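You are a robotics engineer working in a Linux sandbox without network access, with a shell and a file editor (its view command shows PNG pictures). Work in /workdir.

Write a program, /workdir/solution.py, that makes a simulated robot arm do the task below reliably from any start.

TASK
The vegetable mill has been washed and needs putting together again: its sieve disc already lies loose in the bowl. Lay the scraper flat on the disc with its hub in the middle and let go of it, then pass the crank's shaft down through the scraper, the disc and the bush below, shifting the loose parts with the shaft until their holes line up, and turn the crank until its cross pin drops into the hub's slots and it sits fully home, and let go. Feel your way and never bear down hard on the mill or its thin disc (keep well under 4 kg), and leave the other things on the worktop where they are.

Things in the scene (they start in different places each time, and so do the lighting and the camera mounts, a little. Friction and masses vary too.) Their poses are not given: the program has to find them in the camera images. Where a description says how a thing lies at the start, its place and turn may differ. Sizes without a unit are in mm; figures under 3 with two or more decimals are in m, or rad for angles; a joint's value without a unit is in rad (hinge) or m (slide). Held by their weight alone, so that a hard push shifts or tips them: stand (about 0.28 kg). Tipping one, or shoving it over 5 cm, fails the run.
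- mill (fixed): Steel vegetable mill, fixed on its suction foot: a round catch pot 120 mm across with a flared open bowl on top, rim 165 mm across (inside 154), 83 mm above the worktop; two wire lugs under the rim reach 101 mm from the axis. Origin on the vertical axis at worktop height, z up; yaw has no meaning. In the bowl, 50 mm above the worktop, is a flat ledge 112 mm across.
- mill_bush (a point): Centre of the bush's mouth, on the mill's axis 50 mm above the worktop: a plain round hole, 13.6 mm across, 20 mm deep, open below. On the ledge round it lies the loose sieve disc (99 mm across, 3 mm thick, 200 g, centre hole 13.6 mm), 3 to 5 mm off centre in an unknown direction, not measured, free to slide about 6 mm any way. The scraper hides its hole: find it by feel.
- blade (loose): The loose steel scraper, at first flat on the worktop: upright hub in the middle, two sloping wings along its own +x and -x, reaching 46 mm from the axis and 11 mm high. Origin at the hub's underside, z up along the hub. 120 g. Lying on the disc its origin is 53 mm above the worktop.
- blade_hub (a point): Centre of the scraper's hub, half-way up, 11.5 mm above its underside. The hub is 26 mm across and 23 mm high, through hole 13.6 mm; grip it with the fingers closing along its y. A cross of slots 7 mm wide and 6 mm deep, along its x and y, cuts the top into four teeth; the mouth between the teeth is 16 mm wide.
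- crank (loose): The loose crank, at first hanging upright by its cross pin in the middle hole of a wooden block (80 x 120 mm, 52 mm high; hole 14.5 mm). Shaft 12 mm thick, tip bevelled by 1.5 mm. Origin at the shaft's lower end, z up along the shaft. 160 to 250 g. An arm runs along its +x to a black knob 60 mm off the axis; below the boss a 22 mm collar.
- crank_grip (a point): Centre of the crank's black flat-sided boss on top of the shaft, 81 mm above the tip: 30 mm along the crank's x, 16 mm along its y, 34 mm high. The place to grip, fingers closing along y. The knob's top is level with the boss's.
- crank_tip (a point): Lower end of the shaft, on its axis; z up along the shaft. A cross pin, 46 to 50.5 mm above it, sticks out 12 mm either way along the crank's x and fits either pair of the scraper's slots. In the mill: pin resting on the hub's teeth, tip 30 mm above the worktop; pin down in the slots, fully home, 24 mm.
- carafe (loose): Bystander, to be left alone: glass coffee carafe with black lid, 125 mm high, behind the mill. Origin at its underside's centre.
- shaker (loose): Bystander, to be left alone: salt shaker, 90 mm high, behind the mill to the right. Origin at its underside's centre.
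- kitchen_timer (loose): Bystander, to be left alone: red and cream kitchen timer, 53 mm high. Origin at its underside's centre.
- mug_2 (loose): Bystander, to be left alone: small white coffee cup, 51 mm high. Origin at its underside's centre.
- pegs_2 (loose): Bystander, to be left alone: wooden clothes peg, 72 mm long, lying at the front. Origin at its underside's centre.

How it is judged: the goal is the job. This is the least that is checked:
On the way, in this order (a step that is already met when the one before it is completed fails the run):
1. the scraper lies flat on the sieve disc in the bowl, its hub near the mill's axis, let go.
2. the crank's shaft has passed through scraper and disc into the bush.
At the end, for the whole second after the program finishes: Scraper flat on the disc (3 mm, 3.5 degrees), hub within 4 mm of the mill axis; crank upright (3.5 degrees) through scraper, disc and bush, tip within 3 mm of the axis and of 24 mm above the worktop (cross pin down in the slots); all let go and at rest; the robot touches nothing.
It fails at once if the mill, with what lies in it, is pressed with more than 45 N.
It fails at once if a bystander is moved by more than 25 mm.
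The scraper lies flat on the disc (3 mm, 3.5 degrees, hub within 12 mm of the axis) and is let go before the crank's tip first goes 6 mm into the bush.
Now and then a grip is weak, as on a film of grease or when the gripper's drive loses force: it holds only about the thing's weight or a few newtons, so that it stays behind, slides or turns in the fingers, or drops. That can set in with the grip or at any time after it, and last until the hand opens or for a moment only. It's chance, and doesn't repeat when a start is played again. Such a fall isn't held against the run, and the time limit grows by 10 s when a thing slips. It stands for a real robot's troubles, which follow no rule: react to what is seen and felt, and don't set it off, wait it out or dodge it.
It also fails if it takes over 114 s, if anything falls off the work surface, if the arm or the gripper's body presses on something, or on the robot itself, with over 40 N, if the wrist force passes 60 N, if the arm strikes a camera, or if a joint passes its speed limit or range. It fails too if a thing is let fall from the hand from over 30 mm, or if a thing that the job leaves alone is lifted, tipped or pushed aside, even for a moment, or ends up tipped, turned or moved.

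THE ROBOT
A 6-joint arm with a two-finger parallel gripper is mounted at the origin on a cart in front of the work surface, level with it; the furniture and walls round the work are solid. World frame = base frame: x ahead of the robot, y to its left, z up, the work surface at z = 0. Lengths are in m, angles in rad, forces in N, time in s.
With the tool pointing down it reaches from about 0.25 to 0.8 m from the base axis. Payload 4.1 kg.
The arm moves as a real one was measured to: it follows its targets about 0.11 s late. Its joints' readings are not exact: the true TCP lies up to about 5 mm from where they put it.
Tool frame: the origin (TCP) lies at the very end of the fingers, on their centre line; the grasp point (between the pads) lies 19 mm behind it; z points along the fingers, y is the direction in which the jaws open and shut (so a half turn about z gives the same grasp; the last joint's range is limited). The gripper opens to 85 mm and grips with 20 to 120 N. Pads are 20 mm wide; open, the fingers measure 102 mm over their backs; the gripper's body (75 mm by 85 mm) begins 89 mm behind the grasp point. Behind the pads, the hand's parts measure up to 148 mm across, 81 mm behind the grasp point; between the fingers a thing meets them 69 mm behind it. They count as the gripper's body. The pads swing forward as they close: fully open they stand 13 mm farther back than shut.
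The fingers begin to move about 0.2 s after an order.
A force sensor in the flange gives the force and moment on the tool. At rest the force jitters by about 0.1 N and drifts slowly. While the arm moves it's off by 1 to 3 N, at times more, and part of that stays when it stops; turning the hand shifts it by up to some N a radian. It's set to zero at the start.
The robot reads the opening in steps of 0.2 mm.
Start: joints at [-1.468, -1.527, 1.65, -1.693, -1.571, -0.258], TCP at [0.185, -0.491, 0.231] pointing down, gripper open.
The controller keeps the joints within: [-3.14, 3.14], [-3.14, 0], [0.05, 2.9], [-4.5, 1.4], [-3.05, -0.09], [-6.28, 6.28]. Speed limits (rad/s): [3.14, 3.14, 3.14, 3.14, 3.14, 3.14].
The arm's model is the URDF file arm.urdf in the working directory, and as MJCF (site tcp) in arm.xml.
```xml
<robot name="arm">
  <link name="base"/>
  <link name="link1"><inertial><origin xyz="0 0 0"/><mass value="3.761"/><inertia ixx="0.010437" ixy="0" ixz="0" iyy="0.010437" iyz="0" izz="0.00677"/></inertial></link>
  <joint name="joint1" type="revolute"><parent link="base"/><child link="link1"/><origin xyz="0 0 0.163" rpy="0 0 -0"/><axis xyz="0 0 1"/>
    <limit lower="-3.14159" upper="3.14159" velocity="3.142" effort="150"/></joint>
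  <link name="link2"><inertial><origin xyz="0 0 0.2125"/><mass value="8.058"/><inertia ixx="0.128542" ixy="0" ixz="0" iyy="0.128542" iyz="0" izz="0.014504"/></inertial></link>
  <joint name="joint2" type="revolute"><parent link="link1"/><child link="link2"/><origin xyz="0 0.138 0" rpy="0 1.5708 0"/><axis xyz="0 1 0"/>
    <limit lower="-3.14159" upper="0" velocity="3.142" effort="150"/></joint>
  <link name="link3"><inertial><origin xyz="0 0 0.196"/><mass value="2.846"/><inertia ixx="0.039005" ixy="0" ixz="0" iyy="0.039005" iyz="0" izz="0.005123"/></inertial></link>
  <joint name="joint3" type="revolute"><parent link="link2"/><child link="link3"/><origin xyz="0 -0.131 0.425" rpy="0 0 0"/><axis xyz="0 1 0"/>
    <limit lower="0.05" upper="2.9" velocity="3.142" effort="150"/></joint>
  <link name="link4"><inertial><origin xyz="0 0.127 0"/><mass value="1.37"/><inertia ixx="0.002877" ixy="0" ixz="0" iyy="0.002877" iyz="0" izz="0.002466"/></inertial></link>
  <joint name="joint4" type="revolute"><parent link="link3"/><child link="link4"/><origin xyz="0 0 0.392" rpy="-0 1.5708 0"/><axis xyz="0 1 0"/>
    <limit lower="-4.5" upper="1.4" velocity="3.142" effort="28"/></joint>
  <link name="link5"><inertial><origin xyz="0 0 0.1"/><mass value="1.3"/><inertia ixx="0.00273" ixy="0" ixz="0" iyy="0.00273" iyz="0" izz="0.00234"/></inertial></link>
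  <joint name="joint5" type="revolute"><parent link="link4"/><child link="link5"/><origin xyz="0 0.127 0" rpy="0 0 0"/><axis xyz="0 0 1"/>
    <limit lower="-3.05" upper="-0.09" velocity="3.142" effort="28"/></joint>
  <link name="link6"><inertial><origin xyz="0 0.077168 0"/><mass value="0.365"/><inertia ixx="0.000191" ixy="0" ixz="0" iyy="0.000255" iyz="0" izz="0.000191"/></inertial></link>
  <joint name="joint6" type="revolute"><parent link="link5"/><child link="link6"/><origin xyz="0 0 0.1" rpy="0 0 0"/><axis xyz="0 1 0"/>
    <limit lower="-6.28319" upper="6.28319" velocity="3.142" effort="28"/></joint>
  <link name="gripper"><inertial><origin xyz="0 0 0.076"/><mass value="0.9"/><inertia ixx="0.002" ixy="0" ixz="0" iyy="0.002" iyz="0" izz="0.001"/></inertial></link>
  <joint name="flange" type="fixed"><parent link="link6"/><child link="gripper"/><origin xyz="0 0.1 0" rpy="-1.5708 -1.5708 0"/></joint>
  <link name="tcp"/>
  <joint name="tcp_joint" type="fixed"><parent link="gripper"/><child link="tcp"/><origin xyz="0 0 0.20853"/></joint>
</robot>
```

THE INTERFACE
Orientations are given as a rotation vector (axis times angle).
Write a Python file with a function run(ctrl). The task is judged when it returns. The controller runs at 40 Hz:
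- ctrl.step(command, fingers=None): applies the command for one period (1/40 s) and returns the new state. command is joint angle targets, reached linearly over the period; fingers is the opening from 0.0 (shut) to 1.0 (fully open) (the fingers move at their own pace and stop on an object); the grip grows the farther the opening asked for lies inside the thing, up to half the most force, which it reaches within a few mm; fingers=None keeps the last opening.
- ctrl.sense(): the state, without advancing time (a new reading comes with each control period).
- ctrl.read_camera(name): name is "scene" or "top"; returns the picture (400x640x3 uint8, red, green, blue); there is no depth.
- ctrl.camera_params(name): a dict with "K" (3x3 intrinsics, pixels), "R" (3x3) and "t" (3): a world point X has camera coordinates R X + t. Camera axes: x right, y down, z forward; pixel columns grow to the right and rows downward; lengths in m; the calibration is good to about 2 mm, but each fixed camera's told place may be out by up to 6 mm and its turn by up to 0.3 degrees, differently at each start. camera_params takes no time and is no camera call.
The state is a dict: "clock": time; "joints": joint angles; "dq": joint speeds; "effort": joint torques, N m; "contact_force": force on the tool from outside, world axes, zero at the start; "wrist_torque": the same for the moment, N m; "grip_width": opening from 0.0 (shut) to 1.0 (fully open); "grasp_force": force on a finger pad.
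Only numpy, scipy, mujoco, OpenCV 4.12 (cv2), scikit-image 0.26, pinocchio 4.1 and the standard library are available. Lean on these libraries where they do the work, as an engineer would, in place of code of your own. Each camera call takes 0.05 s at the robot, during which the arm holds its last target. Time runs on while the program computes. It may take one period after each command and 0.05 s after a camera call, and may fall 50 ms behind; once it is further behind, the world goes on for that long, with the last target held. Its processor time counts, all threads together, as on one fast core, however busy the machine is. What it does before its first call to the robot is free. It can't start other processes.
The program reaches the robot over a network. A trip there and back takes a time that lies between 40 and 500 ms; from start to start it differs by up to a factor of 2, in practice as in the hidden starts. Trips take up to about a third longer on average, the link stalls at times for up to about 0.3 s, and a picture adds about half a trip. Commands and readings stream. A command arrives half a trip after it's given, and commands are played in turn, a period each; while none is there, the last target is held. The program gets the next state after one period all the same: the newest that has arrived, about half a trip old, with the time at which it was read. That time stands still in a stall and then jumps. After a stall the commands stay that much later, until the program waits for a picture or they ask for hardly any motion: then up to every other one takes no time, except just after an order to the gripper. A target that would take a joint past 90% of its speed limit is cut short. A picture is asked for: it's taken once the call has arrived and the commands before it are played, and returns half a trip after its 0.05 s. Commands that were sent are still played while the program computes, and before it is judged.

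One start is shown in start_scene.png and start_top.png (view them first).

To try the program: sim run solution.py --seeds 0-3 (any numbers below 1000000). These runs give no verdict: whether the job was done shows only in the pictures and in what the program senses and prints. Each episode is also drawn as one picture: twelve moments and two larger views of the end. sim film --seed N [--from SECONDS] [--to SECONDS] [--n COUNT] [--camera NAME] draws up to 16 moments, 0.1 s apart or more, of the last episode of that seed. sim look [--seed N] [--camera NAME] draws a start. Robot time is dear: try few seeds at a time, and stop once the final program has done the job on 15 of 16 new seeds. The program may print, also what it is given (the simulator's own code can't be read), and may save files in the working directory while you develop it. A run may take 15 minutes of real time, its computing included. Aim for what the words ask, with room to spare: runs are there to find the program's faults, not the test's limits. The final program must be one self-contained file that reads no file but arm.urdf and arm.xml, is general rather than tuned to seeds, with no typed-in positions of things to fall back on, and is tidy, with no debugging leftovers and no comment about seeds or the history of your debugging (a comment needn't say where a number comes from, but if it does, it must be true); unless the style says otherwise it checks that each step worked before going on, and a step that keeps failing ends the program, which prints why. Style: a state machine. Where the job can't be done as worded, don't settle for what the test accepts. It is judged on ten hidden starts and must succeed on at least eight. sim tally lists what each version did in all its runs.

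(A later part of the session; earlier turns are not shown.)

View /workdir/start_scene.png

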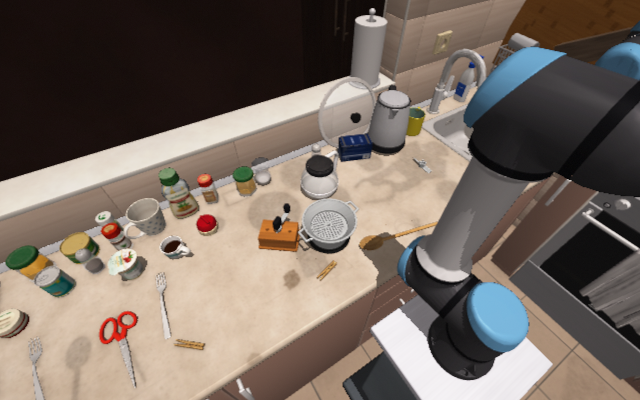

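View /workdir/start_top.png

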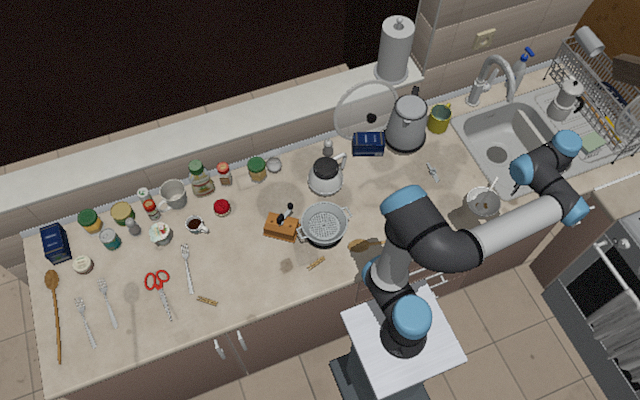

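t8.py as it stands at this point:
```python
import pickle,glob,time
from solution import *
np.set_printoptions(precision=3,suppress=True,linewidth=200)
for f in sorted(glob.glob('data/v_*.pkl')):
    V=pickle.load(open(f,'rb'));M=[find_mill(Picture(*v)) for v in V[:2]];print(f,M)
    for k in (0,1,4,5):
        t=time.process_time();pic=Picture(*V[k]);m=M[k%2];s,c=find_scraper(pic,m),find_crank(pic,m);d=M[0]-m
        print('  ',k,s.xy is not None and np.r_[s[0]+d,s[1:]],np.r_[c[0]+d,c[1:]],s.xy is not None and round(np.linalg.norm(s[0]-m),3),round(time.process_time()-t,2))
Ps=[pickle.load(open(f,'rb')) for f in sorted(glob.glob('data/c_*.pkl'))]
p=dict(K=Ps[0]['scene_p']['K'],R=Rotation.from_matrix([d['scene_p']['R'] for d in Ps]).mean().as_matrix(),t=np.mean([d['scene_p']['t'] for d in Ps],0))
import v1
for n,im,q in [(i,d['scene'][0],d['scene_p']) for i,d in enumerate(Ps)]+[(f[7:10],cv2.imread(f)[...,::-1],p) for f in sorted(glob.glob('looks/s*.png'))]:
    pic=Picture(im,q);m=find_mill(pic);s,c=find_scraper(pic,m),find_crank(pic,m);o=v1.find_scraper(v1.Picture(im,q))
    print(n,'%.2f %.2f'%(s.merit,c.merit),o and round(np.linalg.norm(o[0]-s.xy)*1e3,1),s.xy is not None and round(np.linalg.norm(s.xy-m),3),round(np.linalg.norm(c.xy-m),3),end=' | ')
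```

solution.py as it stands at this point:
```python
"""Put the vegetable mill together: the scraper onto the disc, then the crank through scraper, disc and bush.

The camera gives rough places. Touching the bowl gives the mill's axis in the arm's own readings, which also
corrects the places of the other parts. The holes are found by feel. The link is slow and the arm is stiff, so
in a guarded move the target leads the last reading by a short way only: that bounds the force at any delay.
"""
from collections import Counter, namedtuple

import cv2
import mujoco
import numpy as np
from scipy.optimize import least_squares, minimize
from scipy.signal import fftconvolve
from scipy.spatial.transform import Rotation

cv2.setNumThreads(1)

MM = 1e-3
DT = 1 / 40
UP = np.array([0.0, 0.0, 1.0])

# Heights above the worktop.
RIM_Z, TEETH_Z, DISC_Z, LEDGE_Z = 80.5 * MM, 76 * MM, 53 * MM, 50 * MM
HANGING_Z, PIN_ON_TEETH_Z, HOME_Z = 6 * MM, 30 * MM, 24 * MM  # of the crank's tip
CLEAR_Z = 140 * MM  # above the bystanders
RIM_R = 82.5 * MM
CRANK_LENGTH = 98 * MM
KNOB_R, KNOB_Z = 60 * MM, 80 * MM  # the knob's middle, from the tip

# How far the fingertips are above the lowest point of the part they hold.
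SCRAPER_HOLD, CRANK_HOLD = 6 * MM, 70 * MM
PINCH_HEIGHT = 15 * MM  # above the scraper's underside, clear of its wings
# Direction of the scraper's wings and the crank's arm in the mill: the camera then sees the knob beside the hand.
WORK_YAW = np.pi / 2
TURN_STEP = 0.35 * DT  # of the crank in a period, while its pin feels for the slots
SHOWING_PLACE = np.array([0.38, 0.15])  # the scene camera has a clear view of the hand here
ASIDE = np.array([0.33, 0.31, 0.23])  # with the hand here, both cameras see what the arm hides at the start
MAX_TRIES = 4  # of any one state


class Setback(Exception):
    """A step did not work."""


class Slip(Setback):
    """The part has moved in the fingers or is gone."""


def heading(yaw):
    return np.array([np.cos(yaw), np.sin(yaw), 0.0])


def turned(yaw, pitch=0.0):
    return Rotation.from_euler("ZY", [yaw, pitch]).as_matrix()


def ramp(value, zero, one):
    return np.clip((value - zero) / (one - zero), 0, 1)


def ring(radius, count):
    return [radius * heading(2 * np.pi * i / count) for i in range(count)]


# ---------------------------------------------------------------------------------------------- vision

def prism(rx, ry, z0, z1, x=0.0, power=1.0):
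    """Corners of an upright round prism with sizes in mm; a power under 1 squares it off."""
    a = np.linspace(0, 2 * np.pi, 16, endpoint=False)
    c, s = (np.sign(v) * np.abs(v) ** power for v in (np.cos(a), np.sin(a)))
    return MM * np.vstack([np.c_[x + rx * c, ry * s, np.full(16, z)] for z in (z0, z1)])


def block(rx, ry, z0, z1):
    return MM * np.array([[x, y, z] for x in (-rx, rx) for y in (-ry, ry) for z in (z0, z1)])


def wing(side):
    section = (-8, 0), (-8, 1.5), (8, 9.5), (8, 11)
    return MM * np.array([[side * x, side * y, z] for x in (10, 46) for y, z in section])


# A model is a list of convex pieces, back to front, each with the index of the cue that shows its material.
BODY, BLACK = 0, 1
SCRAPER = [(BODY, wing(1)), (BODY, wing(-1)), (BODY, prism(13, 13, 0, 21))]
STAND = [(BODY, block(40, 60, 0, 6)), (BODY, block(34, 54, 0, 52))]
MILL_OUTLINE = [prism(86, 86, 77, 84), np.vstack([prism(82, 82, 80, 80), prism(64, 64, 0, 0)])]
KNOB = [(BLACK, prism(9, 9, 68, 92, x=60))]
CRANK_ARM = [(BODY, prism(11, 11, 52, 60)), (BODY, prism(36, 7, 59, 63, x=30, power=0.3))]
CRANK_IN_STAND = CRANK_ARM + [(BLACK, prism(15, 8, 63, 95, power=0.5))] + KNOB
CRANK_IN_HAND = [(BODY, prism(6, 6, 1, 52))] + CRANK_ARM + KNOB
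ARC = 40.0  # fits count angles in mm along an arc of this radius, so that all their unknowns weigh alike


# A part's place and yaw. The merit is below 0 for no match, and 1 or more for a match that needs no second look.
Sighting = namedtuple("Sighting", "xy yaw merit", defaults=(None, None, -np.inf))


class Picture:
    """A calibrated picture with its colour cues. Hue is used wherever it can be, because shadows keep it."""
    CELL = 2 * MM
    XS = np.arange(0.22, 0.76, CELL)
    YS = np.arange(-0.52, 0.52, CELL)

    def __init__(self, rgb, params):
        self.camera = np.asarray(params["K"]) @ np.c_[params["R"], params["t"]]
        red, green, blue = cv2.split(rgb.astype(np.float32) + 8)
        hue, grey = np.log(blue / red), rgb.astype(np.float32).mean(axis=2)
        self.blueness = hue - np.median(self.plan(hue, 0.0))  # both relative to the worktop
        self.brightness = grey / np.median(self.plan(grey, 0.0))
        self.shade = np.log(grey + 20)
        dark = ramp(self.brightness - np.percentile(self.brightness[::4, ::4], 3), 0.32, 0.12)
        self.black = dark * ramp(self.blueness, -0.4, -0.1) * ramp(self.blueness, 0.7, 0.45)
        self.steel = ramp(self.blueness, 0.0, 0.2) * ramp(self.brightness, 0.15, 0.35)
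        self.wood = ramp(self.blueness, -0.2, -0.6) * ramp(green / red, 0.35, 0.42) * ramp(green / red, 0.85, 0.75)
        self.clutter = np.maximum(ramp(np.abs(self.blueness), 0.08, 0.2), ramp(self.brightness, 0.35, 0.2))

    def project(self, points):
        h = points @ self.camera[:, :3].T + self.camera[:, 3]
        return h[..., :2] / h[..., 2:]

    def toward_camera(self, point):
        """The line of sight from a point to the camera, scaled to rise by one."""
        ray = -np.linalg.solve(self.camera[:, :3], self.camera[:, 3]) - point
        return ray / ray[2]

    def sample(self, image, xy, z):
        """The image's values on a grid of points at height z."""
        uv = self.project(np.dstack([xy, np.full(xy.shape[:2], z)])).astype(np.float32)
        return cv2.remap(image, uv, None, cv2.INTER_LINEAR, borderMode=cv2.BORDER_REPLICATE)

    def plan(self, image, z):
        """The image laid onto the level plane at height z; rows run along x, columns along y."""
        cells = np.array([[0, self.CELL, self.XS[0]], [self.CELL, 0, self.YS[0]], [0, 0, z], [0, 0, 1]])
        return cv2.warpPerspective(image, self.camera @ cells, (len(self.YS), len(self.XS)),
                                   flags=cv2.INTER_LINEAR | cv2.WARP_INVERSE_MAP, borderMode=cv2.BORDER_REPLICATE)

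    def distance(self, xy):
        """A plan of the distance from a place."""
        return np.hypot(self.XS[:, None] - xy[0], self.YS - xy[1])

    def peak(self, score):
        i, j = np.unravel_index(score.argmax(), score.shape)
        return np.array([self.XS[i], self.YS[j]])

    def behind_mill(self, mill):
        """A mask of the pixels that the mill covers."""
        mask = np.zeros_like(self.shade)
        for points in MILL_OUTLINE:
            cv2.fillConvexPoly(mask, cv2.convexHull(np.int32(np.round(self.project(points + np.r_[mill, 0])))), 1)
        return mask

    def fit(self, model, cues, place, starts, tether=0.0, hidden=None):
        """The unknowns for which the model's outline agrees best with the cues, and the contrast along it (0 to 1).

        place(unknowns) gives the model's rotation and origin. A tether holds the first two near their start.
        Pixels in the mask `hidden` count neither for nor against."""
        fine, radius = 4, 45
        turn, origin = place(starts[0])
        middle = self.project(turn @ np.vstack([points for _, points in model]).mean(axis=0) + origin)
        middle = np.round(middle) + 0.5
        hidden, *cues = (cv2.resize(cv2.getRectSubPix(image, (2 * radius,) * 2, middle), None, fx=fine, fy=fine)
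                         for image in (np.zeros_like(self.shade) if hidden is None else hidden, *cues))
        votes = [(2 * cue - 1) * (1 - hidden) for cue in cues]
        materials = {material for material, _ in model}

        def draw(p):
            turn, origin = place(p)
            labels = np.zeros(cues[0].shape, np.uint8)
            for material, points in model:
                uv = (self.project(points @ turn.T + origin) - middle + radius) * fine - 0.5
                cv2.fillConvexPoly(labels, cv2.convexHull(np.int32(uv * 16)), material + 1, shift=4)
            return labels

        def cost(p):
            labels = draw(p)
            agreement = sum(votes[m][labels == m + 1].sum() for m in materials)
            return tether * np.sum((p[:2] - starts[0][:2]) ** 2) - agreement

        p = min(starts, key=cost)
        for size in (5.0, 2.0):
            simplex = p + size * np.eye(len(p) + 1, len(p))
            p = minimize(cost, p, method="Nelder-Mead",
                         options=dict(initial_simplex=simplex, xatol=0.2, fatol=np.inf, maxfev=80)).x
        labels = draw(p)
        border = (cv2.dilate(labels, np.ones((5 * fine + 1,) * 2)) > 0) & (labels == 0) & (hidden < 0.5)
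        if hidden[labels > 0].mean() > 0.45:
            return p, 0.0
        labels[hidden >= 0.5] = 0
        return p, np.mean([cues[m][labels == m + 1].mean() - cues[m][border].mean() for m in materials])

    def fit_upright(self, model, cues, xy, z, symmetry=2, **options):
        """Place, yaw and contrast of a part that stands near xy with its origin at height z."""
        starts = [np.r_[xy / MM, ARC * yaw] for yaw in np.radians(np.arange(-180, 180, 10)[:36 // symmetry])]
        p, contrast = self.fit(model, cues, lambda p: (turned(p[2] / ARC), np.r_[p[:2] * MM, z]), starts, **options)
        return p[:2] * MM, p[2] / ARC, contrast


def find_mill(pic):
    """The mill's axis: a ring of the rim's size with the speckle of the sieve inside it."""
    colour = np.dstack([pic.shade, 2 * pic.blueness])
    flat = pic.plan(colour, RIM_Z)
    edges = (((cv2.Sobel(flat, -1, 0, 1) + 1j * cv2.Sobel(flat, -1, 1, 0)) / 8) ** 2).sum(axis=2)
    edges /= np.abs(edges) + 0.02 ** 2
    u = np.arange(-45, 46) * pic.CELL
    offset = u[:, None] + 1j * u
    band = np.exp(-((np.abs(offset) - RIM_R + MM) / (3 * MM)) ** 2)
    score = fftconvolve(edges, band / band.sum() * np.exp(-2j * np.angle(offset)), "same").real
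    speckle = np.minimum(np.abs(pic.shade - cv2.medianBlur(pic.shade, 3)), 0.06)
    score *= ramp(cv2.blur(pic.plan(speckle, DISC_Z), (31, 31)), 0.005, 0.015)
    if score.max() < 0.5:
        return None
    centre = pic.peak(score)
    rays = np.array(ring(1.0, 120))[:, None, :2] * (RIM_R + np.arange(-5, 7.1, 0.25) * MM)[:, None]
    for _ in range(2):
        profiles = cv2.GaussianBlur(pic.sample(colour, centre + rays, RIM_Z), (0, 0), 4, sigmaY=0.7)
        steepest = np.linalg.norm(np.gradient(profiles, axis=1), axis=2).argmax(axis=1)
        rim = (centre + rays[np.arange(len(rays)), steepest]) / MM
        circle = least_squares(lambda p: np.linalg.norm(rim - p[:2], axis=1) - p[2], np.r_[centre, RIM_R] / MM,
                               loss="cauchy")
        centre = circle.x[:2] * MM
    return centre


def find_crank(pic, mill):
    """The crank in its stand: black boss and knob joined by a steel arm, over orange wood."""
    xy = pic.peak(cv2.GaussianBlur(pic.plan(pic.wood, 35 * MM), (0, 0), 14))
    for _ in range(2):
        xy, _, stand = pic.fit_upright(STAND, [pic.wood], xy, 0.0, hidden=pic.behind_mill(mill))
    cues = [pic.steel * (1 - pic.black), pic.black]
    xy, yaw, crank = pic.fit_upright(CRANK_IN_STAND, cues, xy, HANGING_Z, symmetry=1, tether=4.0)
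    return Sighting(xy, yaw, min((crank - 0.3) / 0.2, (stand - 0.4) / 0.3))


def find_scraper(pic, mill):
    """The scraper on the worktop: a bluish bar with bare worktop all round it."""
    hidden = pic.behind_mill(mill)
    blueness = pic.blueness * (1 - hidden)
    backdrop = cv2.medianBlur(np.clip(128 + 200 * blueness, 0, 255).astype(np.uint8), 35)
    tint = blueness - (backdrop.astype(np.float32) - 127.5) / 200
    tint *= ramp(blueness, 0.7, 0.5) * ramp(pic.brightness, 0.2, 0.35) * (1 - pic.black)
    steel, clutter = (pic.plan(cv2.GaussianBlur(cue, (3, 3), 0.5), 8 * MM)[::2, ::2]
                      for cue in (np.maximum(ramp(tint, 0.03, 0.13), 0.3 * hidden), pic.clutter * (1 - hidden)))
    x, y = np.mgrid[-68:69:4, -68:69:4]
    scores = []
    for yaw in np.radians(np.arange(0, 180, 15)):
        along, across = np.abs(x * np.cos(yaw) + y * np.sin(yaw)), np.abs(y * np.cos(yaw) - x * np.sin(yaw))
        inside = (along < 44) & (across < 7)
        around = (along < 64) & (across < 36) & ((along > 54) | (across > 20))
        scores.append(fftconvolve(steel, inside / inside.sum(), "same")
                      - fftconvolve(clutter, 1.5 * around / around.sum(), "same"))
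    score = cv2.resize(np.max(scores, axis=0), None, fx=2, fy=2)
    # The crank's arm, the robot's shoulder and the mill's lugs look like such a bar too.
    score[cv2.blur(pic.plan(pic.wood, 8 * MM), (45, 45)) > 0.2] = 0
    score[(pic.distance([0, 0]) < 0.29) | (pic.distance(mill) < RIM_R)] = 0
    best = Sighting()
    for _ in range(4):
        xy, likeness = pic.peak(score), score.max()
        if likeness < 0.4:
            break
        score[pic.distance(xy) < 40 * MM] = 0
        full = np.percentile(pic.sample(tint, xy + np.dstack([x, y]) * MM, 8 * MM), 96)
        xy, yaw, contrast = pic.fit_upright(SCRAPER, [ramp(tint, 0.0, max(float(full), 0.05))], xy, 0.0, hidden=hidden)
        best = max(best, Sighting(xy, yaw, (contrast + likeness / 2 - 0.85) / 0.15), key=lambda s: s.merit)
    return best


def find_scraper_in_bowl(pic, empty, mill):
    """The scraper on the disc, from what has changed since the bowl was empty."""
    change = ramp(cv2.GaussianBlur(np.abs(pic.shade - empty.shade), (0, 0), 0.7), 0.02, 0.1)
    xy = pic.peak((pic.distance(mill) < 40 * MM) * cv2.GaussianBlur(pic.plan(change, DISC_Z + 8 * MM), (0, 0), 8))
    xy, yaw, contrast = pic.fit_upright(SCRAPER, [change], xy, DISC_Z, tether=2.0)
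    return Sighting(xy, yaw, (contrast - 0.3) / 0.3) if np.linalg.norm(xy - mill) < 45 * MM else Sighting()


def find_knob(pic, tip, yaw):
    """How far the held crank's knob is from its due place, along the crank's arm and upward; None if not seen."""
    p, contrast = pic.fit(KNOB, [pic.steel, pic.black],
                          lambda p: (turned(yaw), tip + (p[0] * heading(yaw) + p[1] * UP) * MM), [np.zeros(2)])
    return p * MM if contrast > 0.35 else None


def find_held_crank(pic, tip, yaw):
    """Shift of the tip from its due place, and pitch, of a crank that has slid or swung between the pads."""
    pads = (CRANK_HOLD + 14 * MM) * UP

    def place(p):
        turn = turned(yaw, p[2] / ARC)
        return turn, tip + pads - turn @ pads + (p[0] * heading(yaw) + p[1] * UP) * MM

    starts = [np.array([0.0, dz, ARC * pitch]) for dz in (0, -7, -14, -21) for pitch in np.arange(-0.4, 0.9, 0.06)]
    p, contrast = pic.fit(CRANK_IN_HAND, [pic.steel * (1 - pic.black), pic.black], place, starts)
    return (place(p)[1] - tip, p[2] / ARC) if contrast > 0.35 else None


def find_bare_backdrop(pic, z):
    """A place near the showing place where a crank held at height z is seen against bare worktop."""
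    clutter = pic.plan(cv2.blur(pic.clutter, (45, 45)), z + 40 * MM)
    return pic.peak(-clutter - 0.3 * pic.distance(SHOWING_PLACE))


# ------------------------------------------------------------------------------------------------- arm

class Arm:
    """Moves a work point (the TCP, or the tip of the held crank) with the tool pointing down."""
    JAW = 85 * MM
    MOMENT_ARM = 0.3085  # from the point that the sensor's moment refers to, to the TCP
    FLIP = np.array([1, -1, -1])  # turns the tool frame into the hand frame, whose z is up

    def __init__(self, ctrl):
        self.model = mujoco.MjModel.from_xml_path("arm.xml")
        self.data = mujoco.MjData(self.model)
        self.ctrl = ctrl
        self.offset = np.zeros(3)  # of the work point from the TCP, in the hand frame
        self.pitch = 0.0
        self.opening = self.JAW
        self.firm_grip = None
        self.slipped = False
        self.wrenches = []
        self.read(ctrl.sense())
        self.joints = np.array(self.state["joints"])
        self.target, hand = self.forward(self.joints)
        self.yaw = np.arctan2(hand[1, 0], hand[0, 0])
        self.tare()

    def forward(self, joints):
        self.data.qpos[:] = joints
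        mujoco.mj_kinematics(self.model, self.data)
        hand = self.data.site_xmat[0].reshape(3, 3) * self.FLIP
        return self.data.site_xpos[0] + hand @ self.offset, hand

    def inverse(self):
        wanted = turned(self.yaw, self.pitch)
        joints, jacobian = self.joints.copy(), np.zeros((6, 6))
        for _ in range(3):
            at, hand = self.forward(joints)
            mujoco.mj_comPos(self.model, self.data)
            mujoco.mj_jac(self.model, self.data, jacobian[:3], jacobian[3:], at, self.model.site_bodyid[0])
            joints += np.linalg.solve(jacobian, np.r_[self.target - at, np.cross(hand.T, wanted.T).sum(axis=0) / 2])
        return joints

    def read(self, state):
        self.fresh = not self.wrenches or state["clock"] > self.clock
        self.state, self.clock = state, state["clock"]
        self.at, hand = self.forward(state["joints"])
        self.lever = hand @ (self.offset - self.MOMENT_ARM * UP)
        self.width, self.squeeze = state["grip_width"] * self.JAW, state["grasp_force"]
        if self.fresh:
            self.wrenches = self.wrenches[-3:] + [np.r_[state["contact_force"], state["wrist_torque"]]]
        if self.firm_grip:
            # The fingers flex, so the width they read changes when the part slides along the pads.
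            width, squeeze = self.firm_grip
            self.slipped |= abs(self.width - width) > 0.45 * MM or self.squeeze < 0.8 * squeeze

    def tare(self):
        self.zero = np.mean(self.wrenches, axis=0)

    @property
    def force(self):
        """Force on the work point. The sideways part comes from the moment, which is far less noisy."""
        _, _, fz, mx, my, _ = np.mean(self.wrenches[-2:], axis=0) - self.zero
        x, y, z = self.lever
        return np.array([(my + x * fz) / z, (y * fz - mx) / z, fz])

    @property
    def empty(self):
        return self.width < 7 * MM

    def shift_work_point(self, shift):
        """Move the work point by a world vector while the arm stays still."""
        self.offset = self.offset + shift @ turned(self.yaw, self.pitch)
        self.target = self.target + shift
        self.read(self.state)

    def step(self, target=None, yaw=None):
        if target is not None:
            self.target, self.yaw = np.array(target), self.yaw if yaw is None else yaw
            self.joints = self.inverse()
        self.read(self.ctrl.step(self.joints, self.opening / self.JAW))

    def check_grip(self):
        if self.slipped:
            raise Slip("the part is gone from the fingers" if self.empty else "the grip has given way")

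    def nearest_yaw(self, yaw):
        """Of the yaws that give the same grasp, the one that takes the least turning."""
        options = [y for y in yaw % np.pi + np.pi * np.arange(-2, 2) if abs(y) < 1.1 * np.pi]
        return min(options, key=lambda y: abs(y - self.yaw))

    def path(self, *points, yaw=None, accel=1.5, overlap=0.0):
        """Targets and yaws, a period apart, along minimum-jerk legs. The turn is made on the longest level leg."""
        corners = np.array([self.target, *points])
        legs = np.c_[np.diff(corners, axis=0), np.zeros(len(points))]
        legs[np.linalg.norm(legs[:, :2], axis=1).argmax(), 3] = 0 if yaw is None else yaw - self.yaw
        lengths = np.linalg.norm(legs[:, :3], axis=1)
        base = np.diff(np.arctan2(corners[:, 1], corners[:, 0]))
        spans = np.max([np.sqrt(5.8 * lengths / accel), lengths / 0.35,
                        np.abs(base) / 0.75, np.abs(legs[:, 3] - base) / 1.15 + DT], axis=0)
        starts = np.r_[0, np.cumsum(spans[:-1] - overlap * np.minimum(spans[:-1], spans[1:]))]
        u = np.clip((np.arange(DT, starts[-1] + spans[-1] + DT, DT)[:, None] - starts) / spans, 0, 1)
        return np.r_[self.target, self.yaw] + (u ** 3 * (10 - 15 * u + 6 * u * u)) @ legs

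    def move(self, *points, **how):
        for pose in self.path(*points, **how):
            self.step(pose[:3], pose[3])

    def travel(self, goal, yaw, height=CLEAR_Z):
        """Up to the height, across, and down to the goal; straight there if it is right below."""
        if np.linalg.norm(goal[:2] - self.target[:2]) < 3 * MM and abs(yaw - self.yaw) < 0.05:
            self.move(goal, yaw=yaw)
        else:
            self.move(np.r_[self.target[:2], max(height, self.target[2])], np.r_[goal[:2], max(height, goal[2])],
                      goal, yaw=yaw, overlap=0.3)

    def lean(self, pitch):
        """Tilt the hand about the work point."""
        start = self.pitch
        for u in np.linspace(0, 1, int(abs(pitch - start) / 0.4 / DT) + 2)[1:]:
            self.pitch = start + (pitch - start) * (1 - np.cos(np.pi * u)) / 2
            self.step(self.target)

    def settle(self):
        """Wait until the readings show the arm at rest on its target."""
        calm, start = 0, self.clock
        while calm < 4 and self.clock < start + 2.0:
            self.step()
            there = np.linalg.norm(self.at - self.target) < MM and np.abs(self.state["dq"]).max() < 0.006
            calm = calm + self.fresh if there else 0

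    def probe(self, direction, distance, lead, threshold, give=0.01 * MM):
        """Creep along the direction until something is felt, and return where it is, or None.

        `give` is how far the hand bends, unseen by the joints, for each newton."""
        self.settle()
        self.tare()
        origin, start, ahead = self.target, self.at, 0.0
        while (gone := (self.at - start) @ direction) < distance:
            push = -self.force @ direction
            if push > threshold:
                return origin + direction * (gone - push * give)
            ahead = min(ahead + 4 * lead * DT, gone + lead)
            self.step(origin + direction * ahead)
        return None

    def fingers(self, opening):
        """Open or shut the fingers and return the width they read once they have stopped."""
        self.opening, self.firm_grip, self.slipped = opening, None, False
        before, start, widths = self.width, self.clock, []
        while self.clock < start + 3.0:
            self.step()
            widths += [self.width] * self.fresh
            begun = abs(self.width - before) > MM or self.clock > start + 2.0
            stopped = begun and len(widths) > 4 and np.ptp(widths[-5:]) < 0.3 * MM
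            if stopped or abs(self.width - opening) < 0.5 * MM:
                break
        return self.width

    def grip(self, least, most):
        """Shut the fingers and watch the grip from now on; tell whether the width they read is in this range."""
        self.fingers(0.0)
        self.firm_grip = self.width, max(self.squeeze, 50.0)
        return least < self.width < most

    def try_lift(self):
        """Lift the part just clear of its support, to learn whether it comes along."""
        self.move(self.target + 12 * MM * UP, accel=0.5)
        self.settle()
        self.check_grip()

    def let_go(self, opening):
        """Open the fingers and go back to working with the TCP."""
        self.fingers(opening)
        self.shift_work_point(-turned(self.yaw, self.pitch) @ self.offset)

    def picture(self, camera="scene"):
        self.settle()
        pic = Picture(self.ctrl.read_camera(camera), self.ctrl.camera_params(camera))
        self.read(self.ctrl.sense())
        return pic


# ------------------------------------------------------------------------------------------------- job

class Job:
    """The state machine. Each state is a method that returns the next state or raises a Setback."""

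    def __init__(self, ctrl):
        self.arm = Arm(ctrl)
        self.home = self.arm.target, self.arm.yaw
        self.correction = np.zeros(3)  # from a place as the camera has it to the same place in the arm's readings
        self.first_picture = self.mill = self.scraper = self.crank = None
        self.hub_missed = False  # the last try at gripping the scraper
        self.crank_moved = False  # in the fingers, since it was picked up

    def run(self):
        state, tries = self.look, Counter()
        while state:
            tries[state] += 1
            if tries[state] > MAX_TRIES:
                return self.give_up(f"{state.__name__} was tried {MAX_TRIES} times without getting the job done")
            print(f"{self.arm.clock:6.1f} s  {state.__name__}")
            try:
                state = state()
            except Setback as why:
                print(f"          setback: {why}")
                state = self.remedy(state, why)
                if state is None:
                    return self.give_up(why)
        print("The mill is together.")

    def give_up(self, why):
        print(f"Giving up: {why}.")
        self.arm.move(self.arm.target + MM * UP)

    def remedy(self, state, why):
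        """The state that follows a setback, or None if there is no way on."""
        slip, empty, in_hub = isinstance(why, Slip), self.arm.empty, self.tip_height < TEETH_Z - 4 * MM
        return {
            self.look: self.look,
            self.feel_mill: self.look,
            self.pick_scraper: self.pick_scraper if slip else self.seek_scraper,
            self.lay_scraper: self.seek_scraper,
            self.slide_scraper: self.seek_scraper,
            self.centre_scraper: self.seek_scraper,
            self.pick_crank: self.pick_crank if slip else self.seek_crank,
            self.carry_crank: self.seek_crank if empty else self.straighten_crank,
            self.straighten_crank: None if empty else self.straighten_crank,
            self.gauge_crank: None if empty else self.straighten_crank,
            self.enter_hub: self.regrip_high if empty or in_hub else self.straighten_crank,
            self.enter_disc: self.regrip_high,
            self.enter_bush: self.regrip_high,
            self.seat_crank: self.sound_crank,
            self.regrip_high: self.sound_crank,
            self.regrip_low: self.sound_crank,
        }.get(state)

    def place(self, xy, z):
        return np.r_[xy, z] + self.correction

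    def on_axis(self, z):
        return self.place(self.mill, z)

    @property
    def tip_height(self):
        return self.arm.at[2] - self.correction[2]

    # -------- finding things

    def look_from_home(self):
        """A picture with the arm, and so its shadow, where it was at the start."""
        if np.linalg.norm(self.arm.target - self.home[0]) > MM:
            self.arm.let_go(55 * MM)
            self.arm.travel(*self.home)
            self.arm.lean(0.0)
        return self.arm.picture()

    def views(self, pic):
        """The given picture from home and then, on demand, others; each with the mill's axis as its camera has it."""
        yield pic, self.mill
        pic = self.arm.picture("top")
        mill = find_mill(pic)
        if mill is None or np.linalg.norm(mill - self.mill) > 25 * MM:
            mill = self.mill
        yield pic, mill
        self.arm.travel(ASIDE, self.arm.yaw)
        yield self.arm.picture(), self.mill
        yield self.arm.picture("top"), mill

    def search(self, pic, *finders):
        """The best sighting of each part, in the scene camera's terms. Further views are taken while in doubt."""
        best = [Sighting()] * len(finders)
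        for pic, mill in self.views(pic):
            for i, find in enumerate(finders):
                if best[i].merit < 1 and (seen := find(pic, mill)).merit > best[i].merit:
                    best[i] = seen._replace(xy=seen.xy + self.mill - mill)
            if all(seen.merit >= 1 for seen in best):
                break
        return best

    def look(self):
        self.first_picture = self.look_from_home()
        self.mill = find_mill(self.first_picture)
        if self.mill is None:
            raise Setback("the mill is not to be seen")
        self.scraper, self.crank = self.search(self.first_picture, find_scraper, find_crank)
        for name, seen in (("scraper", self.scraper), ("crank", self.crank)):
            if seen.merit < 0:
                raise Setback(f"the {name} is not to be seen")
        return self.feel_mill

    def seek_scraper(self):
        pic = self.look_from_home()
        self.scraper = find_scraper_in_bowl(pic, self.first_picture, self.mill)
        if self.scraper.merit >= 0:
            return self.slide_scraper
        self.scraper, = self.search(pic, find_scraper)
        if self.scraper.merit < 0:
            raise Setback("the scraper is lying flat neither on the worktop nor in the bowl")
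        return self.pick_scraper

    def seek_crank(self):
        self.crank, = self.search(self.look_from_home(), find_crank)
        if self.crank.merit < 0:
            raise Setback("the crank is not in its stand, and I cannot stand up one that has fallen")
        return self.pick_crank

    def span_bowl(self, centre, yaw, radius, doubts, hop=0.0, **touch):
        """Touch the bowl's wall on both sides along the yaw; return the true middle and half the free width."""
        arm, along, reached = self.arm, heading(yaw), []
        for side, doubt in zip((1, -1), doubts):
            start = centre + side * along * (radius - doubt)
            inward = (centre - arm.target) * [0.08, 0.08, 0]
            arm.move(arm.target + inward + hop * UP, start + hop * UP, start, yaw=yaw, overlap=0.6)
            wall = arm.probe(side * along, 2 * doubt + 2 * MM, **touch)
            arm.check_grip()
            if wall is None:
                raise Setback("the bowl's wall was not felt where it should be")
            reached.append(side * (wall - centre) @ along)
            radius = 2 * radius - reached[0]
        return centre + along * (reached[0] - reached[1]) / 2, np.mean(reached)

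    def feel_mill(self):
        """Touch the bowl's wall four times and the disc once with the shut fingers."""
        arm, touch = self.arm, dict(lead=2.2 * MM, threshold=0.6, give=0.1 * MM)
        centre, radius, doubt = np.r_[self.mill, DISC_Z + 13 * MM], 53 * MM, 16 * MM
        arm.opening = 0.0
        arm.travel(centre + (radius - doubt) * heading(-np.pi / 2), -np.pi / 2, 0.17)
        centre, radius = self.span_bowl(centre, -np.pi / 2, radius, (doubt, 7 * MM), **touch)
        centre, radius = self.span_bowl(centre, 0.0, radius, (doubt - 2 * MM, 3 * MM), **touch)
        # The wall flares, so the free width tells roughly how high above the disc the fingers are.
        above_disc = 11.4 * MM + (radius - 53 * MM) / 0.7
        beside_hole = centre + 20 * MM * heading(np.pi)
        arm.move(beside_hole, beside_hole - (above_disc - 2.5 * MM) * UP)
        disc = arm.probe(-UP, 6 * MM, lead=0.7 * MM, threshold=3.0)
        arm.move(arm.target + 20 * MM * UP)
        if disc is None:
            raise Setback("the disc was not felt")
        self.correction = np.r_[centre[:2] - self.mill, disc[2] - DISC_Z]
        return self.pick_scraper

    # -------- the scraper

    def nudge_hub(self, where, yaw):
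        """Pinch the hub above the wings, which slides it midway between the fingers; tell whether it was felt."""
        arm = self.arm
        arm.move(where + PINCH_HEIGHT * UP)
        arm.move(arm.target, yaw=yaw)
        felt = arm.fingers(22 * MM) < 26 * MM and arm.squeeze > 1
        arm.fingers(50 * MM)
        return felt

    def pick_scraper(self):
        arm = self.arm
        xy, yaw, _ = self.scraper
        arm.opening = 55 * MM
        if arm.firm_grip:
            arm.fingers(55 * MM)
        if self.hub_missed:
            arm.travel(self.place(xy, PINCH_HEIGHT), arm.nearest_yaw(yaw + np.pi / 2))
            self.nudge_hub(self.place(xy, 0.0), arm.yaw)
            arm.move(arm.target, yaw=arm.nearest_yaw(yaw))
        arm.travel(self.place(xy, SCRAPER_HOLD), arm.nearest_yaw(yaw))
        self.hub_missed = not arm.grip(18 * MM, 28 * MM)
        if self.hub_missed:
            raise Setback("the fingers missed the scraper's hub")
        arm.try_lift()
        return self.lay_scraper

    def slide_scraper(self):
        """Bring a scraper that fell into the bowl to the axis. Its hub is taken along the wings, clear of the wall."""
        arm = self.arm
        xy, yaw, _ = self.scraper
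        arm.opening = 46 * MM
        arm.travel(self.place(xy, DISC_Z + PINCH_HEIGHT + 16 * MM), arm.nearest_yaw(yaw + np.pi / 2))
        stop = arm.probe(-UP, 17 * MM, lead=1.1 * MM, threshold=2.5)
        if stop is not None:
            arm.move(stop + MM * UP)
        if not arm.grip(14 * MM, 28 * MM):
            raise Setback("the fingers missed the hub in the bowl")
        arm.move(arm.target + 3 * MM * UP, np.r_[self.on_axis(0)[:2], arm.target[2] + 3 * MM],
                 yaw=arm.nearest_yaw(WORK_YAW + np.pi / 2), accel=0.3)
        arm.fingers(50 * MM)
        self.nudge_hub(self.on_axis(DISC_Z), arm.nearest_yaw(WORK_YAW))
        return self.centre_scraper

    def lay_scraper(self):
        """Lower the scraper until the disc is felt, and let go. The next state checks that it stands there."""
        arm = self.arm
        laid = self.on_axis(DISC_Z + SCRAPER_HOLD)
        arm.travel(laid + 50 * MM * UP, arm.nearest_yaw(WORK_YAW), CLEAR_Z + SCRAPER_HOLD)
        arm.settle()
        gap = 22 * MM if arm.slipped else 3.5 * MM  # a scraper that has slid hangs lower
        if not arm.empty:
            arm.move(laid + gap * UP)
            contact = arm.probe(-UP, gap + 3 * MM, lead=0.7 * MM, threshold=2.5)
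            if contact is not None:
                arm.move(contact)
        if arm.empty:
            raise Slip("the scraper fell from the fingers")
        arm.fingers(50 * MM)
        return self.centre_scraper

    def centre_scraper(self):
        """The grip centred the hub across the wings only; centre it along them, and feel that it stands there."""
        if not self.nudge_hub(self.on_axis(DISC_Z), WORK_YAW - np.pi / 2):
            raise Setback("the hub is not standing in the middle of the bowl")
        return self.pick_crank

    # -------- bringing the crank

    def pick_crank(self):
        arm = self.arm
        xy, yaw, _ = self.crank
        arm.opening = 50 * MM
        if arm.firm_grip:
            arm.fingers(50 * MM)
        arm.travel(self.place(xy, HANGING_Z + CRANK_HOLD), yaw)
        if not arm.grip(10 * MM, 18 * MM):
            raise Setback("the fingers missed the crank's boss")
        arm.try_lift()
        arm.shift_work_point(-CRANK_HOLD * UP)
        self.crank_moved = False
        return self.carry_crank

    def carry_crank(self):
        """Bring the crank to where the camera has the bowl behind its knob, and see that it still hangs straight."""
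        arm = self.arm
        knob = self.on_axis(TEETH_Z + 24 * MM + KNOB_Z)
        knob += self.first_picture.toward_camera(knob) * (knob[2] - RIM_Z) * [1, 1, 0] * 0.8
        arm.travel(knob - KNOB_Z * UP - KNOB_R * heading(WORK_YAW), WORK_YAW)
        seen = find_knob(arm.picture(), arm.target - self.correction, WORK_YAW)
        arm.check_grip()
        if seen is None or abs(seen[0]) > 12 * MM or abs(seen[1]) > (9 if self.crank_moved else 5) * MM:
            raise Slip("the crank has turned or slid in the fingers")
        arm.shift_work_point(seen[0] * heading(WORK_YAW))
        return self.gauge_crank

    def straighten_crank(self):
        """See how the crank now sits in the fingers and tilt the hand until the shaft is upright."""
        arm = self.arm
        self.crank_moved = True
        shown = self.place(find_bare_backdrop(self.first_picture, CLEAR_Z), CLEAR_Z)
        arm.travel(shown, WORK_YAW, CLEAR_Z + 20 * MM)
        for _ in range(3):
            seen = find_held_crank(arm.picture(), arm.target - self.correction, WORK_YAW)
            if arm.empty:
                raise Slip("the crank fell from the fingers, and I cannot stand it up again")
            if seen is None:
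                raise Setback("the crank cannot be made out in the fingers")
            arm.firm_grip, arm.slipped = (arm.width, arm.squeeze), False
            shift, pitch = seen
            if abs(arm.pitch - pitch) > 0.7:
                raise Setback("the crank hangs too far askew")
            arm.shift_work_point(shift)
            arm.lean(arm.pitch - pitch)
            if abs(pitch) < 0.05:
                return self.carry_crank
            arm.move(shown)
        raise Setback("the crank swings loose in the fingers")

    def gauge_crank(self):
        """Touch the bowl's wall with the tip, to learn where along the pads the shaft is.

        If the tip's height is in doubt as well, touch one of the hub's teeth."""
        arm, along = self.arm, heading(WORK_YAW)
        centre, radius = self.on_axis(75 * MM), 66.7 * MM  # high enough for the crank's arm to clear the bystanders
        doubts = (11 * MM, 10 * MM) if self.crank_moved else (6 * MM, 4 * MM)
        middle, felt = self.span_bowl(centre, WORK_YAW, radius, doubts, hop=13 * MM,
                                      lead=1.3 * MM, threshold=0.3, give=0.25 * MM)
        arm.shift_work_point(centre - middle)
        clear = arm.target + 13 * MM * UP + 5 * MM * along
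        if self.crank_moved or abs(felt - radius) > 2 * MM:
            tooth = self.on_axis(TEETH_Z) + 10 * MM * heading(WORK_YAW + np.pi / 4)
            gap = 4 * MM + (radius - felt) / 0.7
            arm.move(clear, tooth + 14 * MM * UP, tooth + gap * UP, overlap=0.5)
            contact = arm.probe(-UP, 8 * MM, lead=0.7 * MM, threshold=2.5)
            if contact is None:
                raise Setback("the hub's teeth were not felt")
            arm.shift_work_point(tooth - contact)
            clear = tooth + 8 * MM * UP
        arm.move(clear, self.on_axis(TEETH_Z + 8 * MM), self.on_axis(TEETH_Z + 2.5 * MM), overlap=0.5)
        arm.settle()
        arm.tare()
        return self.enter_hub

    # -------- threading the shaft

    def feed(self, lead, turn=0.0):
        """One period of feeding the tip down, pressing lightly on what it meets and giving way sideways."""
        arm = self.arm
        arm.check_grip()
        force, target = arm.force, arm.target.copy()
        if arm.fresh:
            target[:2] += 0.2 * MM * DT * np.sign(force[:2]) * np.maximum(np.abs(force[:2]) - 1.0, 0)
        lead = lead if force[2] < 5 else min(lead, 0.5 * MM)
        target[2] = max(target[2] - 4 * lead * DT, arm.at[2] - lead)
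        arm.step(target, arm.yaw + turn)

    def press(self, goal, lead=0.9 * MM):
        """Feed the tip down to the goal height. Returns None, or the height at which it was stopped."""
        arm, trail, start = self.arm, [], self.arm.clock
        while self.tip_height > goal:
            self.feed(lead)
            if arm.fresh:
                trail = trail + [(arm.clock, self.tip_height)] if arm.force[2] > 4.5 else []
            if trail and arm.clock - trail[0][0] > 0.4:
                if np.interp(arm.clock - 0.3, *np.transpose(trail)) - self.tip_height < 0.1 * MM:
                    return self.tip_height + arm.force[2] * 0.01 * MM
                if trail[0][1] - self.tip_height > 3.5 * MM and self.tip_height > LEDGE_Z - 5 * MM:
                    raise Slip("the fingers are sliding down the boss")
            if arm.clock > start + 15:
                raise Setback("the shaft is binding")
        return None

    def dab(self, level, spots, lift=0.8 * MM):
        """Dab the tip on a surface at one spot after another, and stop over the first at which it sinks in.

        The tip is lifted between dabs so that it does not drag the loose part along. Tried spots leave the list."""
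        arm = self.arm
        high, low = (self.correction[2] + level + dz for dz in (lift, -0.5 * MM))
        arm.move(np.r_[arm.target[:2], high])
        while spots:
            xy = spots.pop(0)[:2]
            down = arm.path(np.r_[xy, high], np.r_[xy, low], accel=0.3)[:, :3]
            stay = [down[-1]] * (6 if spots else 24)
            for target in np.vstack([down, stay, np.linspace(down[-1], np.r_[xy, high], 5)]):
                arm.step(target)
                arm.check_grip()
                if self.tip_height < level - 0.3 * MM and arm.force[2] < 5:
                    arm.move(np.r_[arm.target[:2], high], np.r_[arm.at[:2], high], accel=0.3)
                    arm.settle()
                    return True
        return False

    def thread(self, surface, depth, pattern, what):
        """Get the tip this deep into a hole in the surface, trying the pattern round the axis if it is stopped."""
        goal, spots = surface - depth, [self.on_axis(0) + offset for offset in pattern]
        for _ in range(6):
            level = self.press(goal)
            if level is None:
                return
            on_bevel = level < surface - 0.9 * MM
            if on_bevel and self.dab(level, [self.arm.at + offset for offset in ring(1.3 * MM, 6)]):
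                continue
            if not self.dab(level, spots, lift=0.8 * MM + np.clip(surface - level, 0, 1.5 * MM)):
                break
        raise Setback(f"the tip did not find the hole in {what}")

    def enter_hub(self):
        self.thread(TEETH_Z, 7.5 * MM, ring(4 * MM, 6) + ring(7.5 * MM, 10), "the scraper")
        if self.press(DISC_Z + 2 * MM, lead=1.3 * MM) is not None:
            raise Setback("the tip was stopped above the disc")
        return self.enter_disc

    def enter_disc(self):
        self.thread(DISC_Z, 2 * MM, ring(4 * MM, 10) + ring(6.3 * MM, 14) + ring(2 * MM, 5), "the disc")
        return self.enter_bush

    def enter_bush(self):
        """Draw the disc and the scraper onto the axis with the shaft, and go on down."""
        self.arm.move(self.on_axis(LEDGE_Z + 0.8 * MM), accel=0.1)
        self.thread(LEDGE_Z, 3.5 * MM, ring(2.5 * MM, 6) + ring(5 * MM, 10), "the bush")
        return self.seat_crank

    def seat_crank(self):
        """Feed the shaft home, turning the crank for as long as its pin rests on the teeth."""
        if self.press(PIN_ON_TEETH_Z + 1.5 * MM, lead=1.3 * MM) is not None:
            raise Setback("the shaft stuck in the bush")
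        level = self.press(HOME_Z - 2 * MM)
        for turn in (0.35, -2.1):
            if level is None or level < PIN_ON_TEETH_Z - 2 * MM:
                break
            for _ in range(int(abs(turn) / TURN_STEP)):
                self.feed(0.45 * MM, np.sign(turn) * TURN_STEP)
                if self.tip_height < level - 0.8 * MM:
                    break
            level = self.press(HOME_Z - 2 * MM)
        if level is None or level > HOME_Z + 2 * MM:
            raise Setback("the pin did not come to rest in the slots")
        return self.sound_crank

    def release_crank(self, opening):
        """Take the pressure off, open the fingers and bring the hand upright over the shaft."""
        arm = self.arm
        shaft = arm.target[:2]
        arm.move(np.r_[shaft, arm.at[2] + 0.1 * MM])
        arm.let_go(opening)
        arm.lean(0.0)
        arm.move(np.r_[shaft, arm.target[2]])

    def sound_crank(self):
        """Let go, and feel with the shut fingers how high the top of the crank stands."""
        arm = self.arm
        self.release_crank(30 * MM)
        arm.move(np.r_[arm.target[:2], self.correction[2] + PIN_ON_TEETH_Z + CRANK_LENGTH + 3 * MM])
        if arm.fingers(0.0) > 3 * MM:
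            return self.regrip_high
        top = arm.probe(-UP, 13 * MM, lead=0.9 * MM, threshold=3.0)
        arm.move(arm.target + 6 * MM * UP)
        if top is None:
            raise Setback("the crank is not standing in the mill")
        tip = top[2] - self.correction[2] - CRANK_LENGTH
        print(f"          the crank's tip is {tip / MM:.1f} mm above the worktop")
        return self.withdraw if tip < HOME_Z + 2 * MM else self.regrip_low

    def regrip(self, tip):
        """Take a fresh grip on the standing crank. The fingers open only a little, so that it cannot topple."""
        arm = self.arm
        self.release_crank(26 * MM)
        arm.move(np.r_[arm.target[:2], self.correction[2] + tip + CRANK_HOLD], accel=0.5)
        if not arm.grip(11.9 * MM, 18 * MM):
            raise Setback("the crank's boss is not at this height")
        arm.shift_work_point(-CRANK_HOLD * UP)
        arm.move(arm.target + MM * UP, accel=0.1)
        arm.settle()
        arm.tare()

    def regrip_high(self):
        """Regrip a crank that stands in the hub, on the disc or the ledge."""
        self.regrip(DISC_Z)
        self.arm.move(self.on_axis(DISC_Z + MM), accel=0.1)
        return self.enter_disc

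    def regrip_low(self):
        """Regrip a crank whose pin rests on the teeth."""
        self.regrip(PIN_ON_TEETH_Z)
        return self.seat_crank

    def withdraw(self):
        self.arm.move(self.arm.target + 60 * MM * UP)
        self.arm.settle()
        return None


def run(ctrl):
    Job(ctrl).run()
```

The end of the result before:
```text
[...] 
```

```bash
cd /workdir; python -c "
import pickle
from solution import *
V=pickle.load(open('data/v_276455.pkl','rb'));M=[find_mill(Picture(*v)) for v in V[:2]];J=[]
for k in (0,1,5):
    pic=Picture(*V[k]);c=tuple(pic.project(np.r_[M[k%2]+[.08,-.05],.03]));f=lambda im:cv2.resize(cv2.getRectSubPix(im,(70,70),c),(560,560),interpolation=cv2.INTER_CUBIC)
    im=f(V[k][0]);h=(f(pic.behind_mill(M[k%2]))>.5).astype('u1');im[(h-cv2.erode(h,None))>0]=(0,255,0);J.append(im)
cv2.imwrite('z.png',np.hstack(J)[...,::-1])
import glob
Ps=[pickle.load(open(f,'rb')) for f in sorted(glob.glob('data/c_*.pkl'))]
p=dict(K=Ps[0]['scene_p']['K'],R=Rotation.from_matrix([d['scene_p']['R'] for d in Ps]).mean().as_matrix(),t=np.mean([d['scene_p']['t'] for d in Ps],0))
for n in (200,207,211,216,224):
    pic=Picture(cv2.imread('looks/s%d.png'%n)[...,::-1],p);m=find_mill(pic);s=find_scraper(pic,m);d=m-s.xy;print(n,(d@turned(s.yaw)[:2,:2]*1e3).round())
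"
```

View /workdir/z.png

```text
200 [-112.  -89.]
207 [116. -61.]
211 [106. 107.]
216 [124.  61.]
224 [-57. 138.]
```

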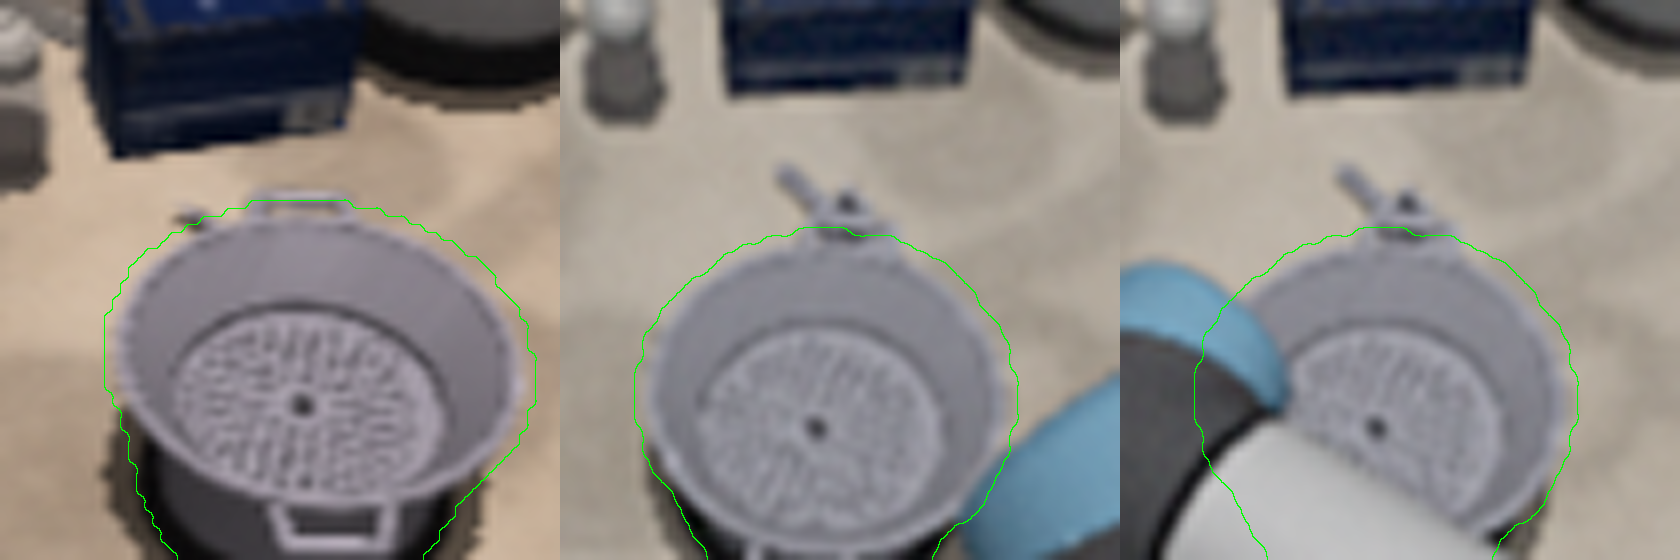

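```bash
cd /workdir; python - <<'E'
s=open('solution.py').read()
def rep(a,b):
    global s
    assert s.count(a)==1,(a,s.count(a))
    s=s.replace(a,b)
rep("hidden[labels > 0].mean() > 0.45","hidden[labels > 0].mean() > 0.6")
rep("    tint *= ramp(blueness, 0.7, 0.5) * ramp","    paint = cv2.dilate(ramp(blueness, 0.5, 0.7), np.ones((5, 5)))  # too blue for steel, with its blurred edge\n    tint *= (1 - paint) * ramp")
rep("prism(86, 86, 77, 84)","prism(85, 85, 78, 83)")
open('solution.py','w').write(s)
E
python t8.py
```

```text
data/v_241069.pkl [array([ 0.514, -0.069]), array([ 0.517, -0.078])]
   0 [ 0.555  0.316 -1.635  1.554] [ 0.368 -0.288 -1.061 -0.912] 0.387 0.34
   1 [ 0.557  0.317 -1.663  1.223] [ 0.357 -0.35   2.069 -1.276] 0.388 0.33
   4 [ 0.314 -0.465 -2.544 -1.255] [ 0.339 -0.307 -0.471  1.509] 0.444 0.27
   5 [ 0.633 -0.028 -1.939 -0.17 ] [ 0.339 -0.308 -0.471  1.044] 0.126 0.36
data/v_254210.pkl [array([ 0.468, -0.035]), array([ 0.47, -0.05])]
   0 [ 0.547 -0.171 -0.997  0.924] [0.505 0.273 0.823 1.432] 0.157 0.32
   1 [ 0.55  -0.177 -0.958  1.699] [0.504 0.272 0.852 1.299] 0.164 0.31
   4 [ 0.547 -0.171 -1.003  0.824] [ 0.527  0.282  0.389 -0.486] 0.157 0.32
   5 [ 0.55  -0.177 -0.961  1.751] [ 0.523  0.296  2.851 -1.056] 0.164 0.32
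data/v_275969.pkl [array([ 0.474, -0.086]), array([ 0.468, -0.083])]
   0 [ 0.488 -0.239 -0.335  2.081] [ 0.504  0.344 -0.163  1.581] 0.153 0.35
   1 [ 0.361 -0.456 -0.487 -0.723] [ 0.506  0.342 -0.171  0.112] 0.386 0.3
   4 [ 0.487 -0.238 -0.332  2.061] [ 0.504  0.344 -0.164  1.528] 0.152 0.31
   5 [ 0.487 -0.24  -0.314  1.854] [ 0.513  0.356 -0.491 -0.714] 0.154 0.32
data/v_276455.pkl [array([ 0.494, -0.069]), array([ 0.497, -0.065])]
   0 [ 0.719  0.05  -2.084 -1.545] [0.519 0.349 0.86  1.466] 0.254 0.28
   1 [ 0.612 -0.143 -2.835  1.371] [0.519 0.348 0.878 1.33 ] 0.139 0.31
   4 [ 0.347 -0.451 -3.247 -0.616] [0.518 0.349 0.86  1.205] 0.409 0.25
   5 [ 0.613 -0.143 -2.834  1.213] [ 0.521  0.363 -1.824 -0.571] 0.139 0.44
data/v_290817.pkl [array([ 0.496, -0.087]), array([ 0.483, -0.076])]
   0 [ 0.561  0.384 -0.412  2.294] [ 0.563 -0.195 -0.667 -1.333] 0.475 0.3
   1 [ 0.56   0.38  -0.414  1.738] [ 0.584 -0.204  0.058  0.991] 0.472 0.3
   4 [ 0.561  0.384 -0.404  2.315] [ 0.564 -0.196 -0.666 -1.333] 0.475 0.31
   5 [ 0.56   0.38  -0.405  1.727] [ 0.584 -0.204  0.07   0.968] 0.472 0.31
0 1.75 1.46 0.0 0.369 0.188 | 1 2.20 1.06 0.0 0.255 0.339 | 2 2.71 1.22 0.0 0.223 0.246 | 3 1.29 1.47 0.0 0.191 0.51 | 4 1.94 1.53 0.0 0.28 0.424 | 5 1.49 1.42 0.0 0.29 0.332 | 6 2.32 1.06 0.0 0.264 0.257 | 7 2.14 1.52 0.0 0.317 0.389 | 8 1.22 0.70 0.0 0.189 0.345 | 9 2.20 1.39 0.0 0.323 0.218 | 10 2.35 1.34 0.0 0.502 0.184 | 11 1.73 1.56 0.0 0.379 0.342 | 12 1.47 1.21 0.0 0.354 0.345 | 13 2.10 1.29 0.0 0.371 0.225 | 14 -0.33 1.49 None 0.284 0.391 | 200 1.57 1.57 0.4 0.144 0.512 | 201 1.55 1.39 0.0 0.46 0.258 | 202 1.77 1.58 0.0 0.507 0.268 | 203 2.24 1.32 0.0 0.464 0.243 | 204 2.46 1.48 0.0 0.268 0.35 | 205 2.41 1.18 0.0 0.556 0.22 | 206 1.97 0.89 0.0 0.345 0.217 | 207 1.89 1.26 0.5 0.131 0.28 | 208 1.29 1.26 0.0 0.385 0.382 | 209 -0.61 1.53 None 0.192 0.348 | 210 0.94 1.39 None 0.163 0.316 | 211 2.29 1.42 0.0 0.151 0.376 | 212 2.29 1.16 0.0 0.492 0.165 | 213 2.03 1.21 0.0 0.267 0.377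 | 214 0.33 0.72 0.0 0.308 0.272 | 215 1.89 1.47 0.0 0.282 0.309 | 216 2.30 1.35 0.0 0.138 0.375 | 217 -1.23 1.46 None 0.254 0.423 | 218 2.78 1.52 0.0 0.211 0.28 | 219 1.57 0.92 0.0 0.47 0.269 | 220 1.83 1.40 0.0 0.457 0.261 | 221 2.03 1.45 0.0 0.356 0.269 | 222 2.51 1.38 0.0 0.24 0.292 | 223 1.59 1.48 0.0 0.311 0.44 | 224 2.01 1.59 0.0 0.15 0.43 | 225 2.10 1.42 0.0 0.419 0.237 | 226 1.98 1.48 0.5 0.204 0.46 | 227 2.45 1.38 0.0 0.363 0.346 | 228 1.78 1.21 0.0 0.336 0.264 | 229 2.21 -1.33 0.0 0.466 0.125 | 230 1.78 1.15 0.0 0.231 0.208 | 231 2.26 1.22 0.0 0.223 0.293 | 232 2.22 1.16 0.0 0.444 0.187 | 233 2.33 1.17 0.0 0.472 0.293 | 234 2.33 1.38 0.0 0.288 0.243 | 235 2.12 1.35 0.0 0.269 0.532 | 236 2.09 1.58 0.0 0.359 0.309 | 237 2.17 1.49 0.0 0.296 0.329 | 238 2.48 1.56 0.0 0.402 0.156 | 239 1.50 -0.87 0.0 0.384 0.263 |
```

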